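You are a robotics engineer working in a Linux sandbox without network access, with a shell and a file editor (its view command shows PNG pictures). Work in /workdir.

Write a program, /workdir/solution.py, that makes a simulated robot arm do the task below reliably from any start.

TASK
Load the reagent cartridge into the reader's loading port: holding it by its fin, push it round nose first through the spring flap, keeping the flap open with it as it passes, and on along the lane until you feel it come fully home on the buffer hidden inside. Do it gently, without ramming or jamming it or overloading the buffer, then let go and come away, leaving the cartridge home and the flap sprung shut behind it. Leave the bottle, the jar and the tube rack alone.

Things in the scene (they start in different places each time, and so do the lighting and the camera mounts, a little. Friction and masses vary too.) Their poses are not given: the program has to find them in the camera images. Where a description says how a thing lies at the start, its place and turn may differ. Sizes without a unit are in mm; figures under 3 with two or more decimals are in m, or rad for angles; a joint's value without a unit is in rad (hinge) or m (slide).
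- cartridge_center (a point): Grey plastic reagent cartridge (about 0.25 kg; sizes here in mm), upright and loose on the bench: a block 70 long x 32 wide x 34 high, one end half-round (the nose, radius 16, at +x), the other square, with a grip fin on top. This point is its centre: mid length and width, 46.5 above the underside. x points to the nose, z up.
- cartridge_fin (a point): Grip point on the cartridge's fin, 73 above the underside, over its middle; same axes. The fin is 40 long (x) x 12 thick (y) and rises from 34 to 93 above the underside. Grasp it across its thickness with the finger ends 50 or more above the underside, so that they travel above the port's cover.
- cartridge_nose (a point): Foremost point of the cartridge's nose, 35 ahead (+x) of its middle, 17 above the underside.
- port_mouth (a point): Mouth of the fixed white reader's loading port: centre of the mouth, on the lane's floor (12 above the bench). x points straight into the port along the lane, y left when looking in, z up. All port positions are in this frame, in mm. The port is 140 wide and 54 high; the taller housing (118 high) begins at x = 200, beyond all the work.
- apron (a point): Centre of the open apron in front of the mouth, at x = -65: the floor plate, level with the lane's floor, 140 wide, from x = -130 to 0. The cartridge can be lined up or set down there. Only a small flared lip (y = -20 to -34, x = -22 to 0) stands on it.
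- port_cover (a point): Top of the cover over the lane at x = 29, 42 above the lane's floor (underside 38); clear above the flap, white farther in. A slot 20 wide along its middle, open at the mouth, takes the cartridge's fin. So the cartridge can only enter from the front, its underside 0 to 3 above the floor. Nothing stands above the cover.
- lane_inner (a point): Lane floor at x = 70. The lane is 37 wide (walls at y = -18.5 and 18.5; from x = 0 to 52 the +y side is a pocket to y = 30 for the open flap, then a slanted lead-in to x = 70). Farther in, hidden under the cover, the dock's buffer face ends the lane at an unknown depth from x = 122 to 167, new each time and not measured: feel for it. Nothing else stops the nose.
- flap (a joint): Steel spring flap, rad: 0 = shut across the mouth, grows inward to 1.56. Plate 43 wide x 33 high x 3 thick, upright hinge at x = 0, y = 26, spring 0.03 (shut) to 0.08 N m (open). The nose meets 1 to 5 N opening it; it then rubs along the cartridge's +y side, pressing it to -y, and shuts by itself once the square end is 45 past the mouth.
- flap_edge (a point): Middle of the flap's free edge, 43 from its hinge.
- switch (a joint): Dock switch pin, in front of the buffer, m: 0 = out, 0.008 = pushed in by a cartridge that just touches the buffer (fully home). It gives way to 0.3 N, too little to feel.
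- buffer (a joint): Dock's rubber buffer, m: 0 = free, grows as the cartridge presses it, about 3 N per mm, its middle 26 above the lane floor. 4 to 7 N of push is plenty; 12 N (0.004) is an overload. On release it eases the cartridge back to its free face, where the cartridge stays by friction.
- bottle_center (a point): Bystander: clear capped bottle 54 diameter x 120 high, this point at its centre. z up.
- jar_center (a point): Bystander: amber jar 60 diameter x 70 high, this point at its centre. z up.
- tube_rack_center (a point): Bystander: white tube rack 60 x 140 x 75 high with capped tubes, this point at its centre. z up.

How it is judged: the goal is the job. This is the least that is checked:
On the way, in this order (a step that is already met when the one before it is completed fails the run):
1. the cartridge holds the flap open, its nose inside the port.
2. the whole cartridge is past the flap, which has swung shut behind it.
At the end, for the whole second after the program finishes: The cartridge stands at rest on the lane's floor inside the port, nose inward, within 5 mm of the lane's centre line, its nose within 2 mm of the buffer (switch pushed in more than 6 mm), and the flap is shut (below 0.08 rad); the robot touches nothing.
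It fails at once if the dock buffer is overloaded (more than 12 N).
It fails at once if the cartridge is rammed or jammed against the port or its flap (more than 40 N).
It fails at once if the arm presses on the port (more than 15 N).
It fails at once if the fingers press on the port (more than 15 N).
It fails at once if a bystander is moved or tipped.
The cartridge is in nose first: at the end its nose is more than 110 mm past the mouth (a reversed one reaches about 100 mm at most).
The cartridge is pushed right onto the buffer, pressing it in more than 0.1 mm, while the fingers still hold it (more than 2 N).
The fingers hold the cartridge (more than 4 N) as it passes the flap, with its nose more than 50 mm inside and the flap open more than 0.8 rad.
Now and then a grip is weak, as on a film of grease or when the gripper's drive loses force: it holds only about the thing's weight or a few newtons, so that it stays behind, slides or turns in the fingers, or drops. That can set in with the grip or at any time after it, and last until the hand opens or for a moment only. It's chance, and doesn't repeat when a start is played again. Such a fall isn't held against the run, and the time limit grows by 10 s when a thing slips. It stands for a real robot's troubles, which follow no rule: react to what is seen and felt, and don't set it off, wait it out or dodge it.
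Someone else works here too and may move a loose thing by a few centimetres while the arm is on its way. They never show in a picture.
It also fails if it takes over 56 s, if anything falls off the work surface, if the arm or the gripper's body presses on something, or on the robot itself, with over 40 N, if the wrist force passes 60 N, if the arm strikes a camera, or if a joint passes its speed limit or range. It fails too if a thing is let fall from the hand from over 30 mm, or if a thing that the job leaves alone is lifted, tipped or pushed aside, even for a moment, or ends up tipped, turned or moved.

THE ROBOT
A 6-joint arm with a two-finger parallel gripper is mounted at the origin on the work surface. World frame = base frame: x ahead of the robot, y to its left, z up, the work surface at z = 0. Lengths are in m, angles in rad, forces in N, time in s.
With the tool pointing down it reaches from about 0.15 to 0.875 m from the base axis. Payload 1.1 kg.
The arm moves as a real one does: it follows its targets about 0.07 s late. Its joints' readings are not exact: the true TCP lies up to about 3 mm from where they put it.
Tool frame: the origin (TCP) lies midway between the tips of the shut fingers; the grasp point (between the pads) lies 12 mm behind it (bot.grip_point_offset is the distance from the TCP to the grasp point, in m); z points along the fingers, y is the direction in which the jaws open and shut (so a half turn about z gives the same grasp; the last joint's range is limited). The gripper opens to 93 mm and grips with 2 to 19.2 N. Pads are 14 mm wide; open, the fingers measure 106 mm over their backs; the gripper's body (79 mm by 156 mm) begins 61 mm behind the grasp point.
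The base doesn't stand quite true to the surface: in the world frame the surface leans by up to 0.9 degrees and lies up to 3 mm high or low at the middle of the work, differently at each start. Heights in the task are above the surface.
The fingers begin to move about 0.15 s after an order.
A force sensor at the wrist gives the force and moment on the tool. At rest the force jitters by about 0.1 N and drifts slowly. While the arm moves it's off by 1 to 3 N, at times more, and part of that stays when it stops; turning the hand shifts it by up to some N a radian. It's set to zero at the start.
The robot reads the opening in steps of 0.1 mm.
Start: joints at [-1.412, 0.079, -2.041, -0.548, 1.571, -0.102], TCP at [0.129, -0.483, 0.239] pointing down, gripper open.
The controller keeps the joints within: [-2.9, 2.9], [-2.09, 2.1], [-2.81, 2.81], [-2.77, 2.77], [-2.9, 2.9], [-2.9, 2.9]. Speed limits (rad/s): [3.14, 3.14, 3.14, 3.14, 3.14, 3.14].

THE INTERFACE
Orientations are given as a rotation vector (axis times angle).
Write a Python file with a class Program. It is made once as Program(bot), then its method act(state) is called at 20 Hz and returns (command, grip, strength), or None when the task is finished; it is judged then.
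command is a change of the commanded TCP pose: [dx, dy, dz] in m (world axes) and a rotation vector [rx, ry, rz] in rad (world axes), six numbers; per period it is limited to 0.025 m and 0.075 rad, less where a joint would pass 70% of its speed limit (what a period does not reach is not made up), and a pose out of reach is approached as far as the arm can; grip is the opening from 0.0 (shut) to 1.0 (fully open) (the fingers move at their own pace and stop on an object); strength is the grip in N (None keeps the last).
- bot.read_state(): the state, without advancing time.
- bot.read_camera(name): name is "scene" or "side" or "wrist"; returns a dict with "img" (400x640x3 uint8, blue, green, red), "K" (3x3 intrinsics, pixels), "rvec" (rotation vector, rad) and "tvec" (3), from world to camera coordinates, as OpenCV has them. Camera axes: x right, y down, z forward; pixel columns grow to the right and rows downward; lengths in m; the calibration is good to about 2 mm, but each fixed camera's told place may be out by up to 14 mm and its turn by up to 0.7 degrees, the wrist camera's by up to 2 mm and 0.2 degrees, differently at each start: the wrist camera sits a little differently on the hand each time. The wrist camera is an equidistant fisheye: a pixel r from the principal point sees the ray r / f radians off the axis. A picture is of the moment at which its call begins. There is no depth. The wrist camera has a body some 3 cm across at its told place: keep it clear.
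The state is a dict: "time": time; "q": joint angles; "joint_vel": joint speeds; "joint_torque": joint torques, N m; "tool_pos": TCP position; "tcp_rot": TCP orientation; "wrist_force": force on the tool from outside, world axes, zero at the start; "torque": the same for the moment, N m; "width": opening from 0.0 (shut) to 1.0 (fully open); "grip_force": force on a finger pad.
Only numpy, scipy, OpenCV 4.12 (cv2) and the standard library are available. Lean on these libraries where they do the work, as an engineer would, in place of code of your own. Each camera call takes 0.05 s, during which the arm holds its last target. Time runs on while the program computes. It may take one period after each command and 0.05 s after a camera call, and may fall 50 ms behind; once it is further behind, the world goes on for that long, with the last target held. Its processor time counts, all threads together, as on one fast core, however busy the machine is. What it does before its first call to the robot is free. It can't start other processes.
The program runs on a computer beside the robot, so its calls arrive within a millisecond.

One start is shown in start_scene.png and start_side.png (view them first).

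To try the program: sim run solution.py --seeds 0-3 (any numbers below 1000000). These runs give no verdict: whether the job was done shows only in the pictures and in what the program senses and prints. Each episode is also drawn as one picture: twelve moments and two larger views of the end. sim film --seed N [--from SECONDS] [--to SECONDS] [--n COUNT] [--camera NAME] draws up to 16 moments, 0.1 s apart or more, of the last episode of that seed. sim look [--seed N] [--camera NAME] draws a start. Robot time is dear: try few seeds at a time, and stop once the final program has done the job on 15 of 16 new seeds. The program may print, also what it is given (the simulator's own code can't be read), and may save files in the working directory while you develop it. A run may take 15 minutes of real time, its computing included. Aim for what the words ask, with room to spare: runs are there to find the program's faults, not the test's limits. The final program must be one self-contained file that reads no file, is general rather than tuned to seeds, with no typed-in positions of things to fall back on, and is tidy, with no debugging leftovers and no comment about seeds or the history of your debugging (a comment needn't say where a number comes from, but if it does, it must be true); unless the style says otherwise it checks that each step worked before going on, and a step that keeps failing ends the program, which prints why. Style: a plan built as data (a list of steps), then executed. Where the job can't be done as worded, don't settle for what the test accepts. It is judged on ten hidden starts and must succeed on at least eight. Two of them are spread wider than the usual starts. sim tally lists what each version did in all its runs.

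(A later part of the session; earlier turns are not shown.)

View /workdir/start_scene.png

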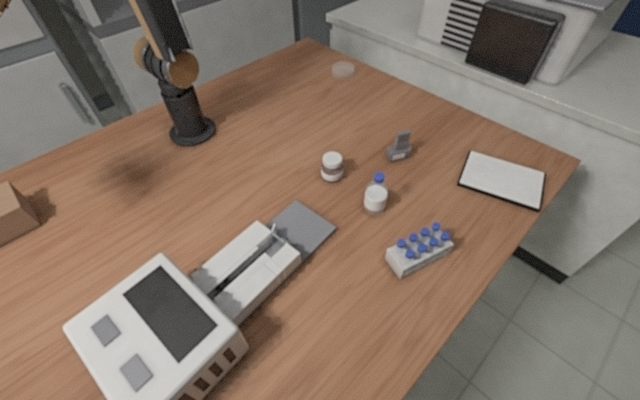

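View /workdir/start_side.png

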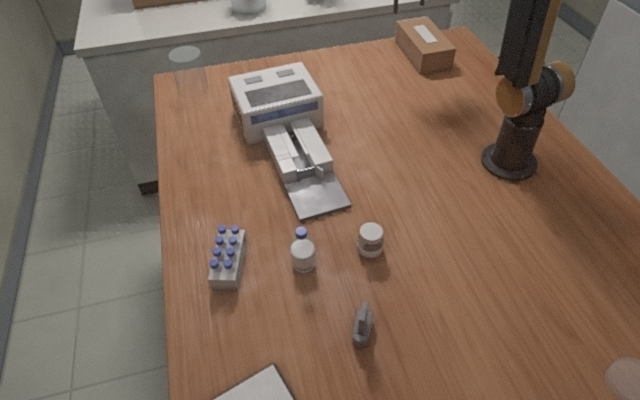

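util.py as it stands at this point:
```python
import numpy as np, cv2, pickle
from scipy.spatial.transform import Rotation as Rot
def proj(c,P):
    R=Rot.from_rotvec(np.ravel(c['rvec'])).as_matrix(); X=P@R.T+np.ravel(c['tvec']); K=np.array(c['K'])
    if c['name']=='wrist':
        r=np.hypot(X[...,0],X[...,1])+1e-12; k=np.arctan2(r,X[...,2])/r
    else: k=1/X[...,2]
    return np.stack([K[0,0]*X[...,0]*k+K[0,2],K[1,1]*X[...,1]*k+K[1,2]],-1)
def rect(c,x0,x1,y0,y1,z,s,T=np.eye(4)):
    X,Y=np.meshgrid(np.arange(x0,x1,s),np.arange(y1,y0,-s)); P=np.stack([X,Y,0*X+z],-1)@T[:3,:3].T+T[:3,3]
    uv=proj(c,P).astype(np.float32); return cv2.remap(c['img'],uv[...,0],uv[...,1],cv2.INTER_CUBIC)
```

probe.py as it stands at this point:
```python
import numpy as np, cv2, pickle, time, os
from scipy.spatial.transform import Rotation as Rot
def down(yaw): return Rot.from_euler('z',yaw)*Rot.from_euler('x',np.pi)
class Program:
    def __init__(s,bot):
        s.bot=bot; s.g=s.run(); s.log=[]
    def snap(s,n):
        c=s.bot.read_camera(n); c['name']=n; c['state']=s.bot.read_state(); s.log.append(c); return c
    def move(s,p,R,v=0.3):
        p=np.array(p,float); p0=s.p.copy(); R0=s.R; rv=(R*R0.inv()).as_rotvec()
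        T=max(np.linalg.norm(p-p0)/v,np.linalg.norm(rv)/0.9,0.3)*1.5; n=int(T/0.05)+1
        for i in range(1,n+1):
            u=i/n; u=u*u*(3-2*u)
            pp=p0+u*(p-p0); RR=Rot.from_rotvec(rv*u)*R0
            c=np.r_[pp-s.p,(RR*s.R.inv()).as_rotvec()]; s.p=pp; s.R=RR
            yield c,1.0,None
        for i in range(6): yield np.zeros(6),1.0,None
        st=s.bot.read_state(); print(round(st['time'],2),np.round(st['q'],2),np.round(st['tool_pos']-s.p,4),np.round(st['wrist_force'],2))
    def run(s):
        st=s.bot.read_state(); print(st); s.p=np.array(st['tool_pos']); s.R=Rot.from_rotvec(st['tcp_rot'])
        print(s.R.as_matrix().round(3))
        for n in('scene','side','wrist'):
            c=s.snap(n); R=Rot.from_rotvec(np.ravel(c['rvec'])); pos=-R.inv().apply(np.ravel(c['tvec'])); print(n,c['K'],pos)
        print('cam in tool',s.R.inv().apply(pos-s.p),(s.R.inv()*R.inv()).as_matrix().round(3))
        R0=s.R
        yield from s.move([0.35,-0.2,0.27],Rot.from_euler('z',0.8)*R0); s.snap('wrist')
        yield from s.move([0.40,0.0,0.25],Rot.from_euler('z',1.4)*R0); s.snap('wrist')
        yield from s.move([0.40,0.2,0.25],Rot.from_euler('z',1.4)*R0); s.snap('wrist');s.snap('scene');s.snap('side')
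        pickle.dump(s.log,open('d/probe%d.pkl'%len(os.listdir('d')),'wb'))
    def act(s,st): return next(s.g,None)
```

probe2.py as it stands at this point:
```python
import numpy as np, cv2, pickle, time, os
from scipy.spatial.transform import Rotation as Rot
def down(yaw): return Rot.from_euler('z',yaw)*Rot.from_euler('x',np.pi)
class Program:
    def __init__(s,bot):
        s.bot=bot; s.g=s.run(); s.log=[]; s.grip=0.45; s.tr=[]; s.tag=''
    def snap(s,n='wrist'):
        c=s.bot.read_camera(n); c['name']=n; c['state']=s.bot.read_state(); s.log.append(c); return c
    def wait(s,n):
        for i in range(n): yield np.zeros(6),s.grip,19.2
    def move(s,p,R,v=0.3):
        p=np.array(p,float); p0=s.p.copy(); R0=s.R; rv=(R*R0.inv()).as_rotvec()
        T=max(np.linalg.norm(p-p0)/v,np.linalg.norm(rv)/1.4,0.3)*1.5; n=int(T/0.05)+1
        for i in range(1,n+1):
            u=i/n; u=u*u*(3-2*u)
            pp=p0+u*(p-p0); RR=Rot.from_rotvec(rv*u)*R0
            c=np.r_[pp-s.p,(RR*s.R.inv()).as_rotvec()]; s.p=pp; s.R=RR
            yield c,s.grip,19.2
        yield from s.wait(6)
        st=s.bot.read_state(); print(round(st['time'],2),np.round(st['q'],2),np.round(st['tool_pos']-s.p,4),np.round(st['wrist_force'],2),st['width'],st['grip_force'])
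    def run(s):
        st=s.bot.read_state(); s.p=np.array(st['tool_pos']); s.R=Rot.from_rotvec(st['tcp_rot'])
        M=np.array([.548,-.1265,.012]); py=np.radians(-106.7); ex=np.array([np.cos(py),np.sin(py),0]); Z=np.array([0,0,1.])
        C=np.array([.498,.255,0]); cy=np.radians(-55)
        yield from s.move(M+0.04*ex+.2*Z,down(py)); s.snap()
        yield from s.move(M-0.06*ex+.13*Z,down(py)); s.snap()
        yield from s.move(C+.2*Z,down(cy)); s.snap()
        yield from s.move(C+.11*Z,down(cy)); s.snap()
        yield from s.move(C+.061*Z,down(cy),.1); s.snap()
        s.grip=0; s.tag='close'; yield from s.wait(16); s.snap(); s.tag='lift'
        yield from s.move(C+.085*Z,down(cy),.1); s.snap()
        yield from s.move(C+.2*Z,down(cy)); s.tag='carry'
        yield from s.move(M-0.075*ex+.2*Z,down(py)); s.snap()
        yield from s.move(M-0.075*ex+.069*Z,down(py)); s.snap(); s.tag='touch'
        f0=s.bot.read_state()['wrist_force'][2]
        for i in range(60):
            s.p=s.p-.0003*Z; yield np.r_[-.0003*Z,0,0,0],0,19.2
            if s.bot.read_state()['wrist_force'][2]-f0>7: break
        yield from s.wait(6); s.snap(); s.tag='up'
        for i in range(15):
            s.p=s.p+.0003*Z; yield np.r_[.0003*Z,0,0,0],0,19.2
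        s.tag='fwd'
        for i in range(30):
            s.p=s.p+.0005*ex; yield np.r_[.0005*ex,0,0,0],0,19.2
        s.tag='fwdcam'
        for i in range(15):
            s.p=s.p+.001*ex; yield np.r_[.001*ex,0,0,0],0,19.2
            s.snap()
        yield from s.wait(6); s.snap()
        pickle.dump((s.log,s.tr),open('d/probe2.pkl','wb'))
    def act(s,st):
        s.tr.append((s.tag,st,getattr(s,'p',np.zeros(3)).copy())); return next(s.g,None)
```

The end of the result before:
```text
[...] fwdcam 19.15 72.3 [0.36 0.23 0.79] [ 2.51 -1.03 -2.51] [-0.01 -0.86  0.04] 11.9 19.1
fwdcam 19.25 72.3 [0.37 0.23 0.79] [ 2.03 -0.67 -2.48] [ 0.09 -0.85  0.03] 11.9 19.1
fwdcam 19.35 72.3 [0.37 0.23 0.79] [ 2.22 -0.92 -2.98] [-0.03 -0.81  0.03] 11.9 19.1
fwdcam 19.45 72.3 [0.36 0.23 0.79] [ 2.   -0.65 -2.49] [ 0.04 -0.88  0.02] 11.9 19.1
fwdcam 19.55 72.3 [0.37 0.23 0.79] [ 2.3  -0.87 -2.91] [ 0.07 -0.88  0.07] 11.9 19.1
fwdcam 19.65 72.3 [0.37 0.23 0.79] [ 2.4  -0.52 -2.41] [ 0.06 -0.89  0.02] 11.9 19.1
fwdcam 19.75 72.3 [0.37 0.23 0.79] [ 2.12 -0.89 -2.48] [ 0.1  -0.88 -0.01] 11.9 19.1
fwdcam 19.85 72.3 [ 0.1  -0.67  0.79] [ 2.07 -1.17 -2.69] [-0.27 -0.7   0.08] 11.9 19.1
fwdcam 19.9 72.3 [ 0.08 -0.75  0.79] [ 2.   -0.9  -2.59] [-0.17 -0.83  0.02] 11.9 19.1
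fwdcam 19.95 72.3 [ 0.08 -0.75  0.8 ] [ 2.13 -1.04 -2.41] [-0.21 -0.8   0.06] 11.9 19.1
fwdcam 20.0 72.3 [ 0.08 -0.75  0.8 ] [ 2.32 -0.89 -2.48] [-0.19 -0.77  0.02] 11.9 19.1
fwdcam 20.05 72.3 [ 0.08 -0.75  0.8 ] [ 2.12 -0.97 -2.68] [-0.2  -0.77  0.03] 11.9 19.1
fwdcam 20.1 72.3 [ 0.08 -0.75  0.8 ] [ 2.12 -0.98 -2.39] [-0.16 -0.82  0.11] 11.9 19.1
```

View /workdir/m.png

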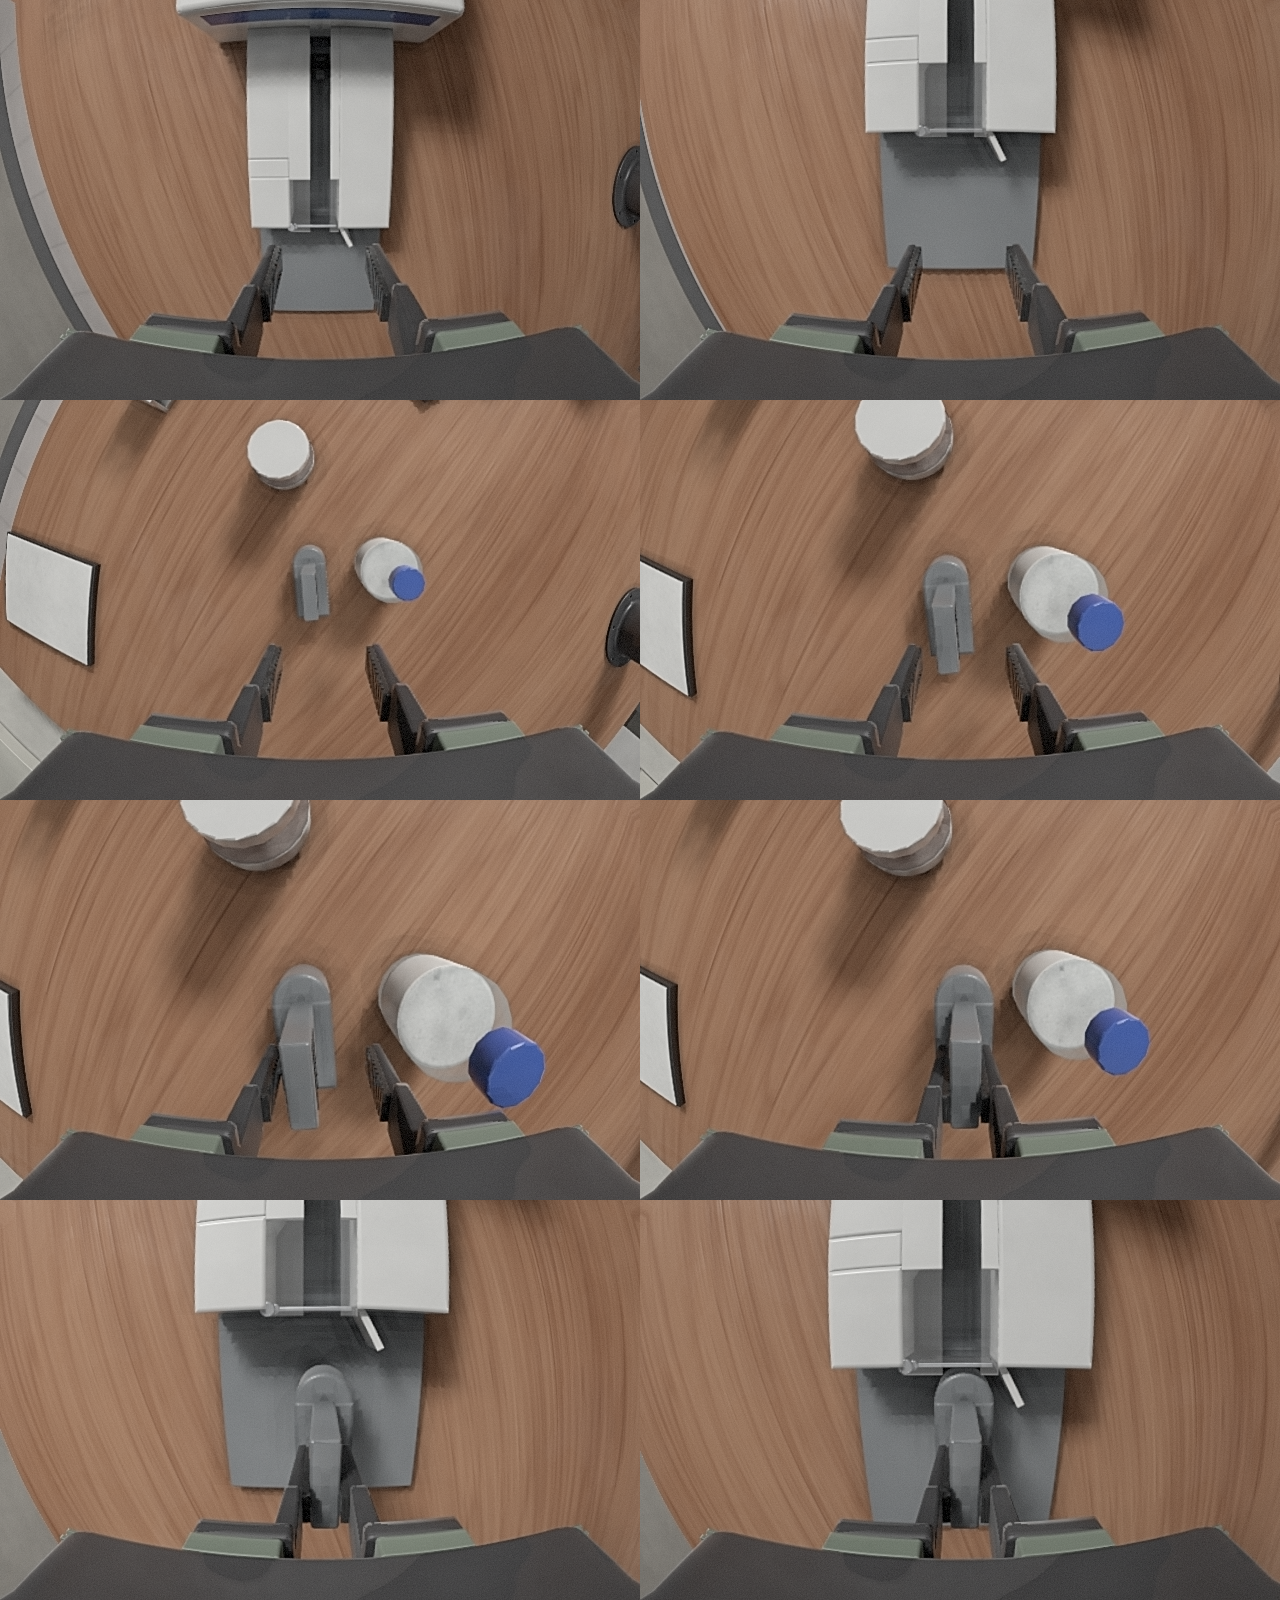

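```bash
cd /workdir; python3 -c "
from util import *
L,T=pickle.load(open('d/probe2.pkl','rb'))
z=lambda c:cv2.resize(c['img'][130:350,250:390],None,fx=3,fy=3,interpolation=cv2.INTER_CUBIC)
cv2.imwrite('m.png',np.vstack([np.hstack([z(L[i]) for i in (2,3,4)]),np.hstack([z(L[i]) for i in (6,8,-1)])]))
M=np.eye(4);M[:3,:3]=Rot.from_euler('z',-106.7,degrees=True).as_matrix();M[:3,3]=[.548,-.1265,.009]
cv2.imwrite('m2.png',np.vstack([rect(L[i],-.15,.25,-.09,.09,.042,.0004,M) for i in (0,1,7)]))
"
```

View /workdir/m.png

View /workdir/m2.png

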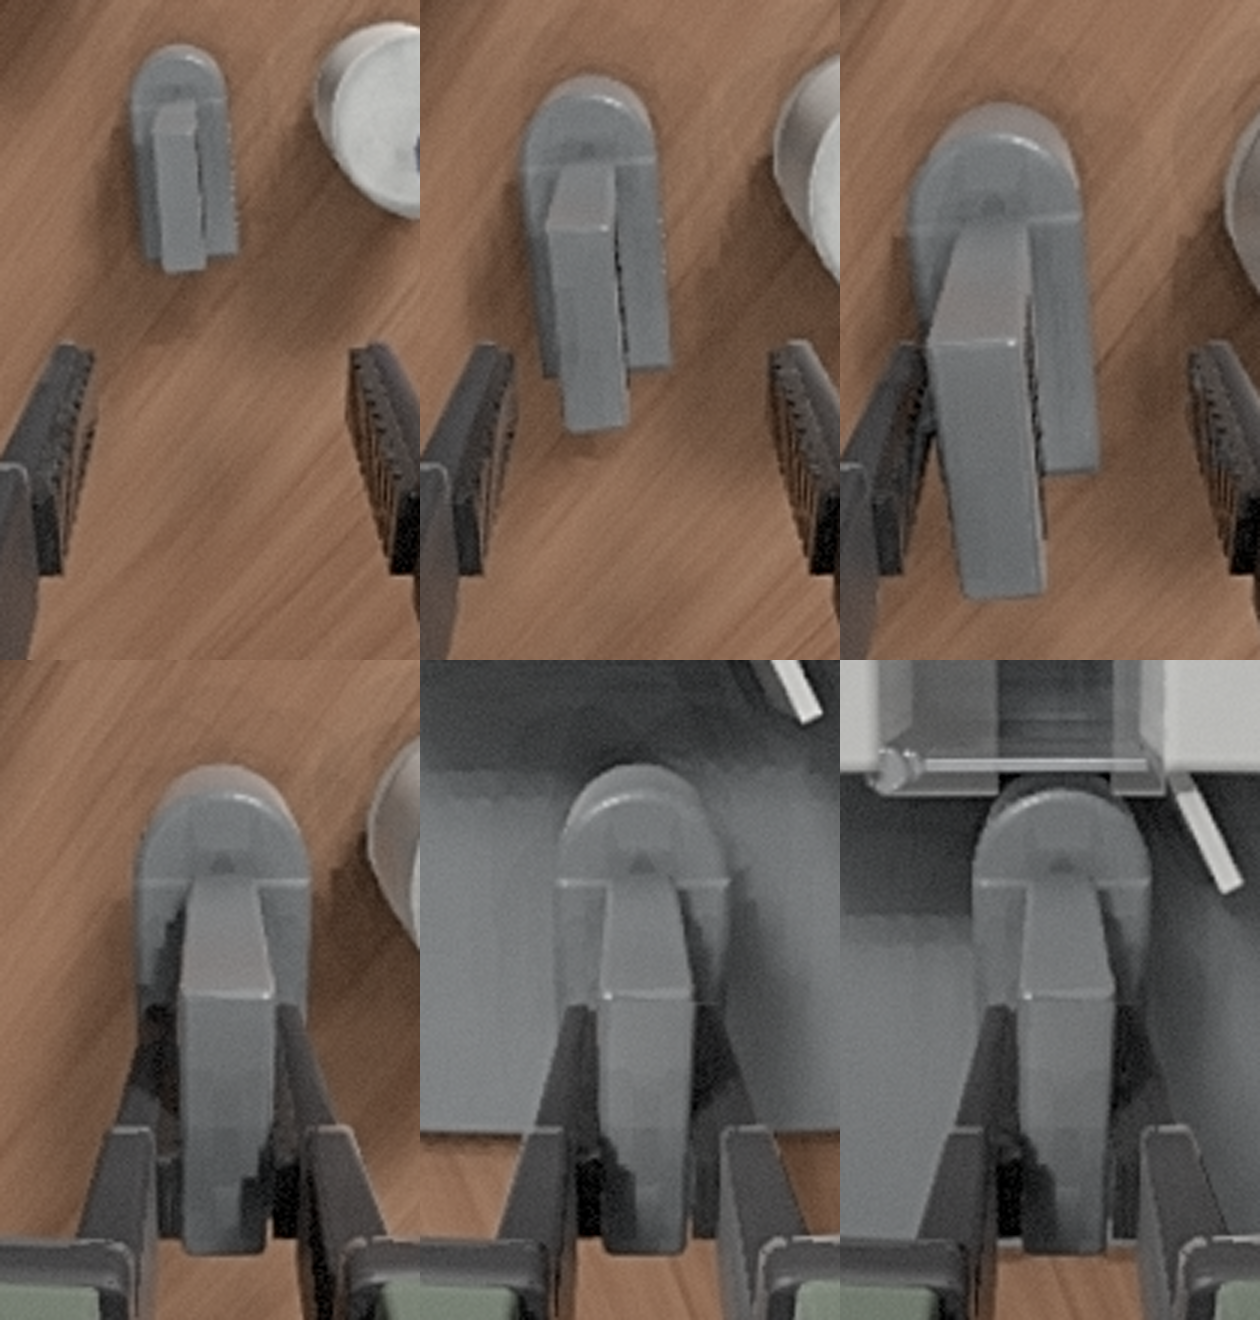

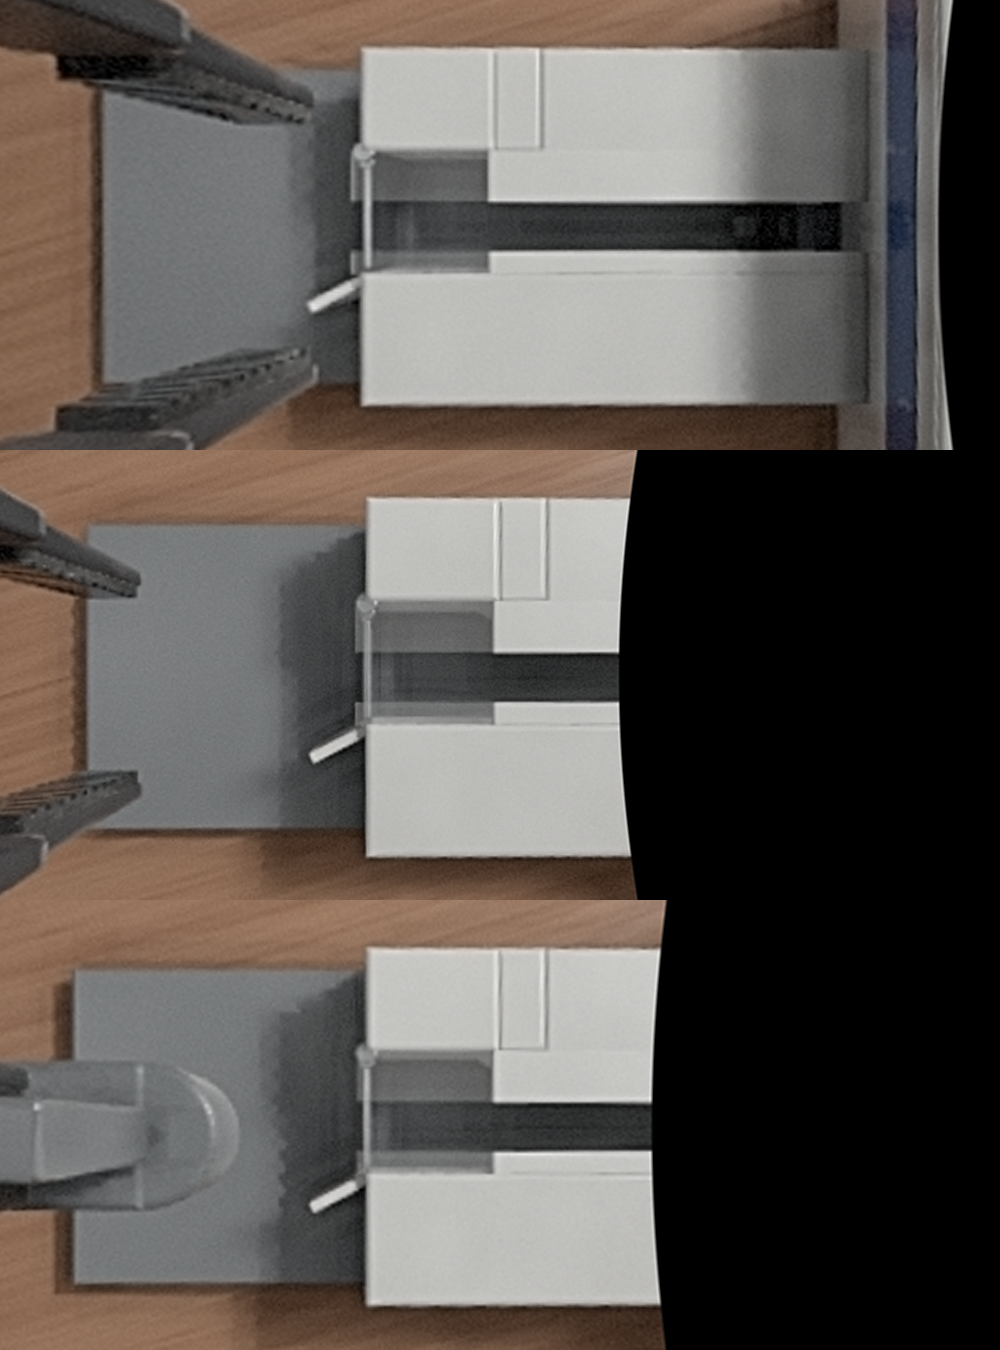

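```bash
cd /workdir; mkdir -p s; python3 - <<'E'
s=open('probe.py').read()
a=s.index('        st=s.bot.read_state(); print(st)'); b=s.index('    def act')
s=s[:a]+'''        st=s.bot.read_state(); s.p=np.array(st['tool_pos']); s.R=Rot.from_rotvec(st['tcp_rot'])
        s.snap('scene'); s.snap('side')
        yield from s.move([0.52,0.05,0.36],down(0),0.42); s.snap('wrist')
        pickle.dump(s.log,open('s/%.6f.pkl'%s.log[0]['tvec'][0],'wb'))
'''+s[b:]
open('probe3.py','w').write(s)
E
sim run probe3.py --seeds 1-12 | grep -v drawn | head -20; python3 -c "
from util import *
import glob
im=[pickle.load(open(f,'rb'))[2]['img'] for f in sorted(glob.glob('s/*'))]
cv2.imwrite('m.png',np.vstack([np.hstack(im[i:i+3]) for i in range(0,12,3)]))"
```

View /workdir/m.png

```text
seed 1: ran (4.2 s)
  peaks (forces smoothed over 0.04 s; joint_speed as a share of its limit): {'wrist_N': 0.55, 'joint_speed': 0.33}
  printed:
    2.85 [-0.    0.01 -1.76 -0.2   1.57 -0.  ] [-0.0003  0.0001  0.0007] [1.17 3.87 0.11]
seed 2: ran (4.3 s, 0.1 s of it while the program computed)
  peaks (forces smoothed over 0.04 s; joint_speed as a share of its limit): {'wrist_N': 0.54, 'joint_speed': 0.33}
  printed:
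    2.95 [-0.    0.01 -1.76 -0.2   1.57 -0.  ] [-0.0003  0.0001  0.0007] [-0.39  0.86  0.36]
seed 3: ran (4.15 s)
  peaks (forces smoothed over 0.04 s; joint_speed as a share of its limit): {'wrist_N': 0.54, 'joint_speed': 0.34}
  printed:
    2.8 [-0.    0.01 -1.76 -0.2   1.57 -0.  ] [-0.0003 -0.0004  0.0013] [-1.25 -0.36 -0.53]
seed 4: ran (4.2 s)
  peaks (forces smoothed over 0.04 s; joint_speed as a share of its limit): {'wrist_N': 0.56, 'joint_speed': 0.33}
  printed:
    2.85 [-0.    0.01 -1.76 -0.2   1.57 -0.  ] [-0.0003  0.0001  0.0007] [ 2.54 -0.44  0.1 ]
seed 5: ran (4.15 s)
  peaks (forces smoothed over 0.04 s; joint_speed as a share of its limit): {'wrist_N': 0.54, 'joint_speed': 0.34}
  printed:
    2.8 [-0.    0.01 -1.76 -0.2   1.57 -0.  ] [-0.0003 -0.0004  0.0013] [-1.43 -2.1  -0.04]
```

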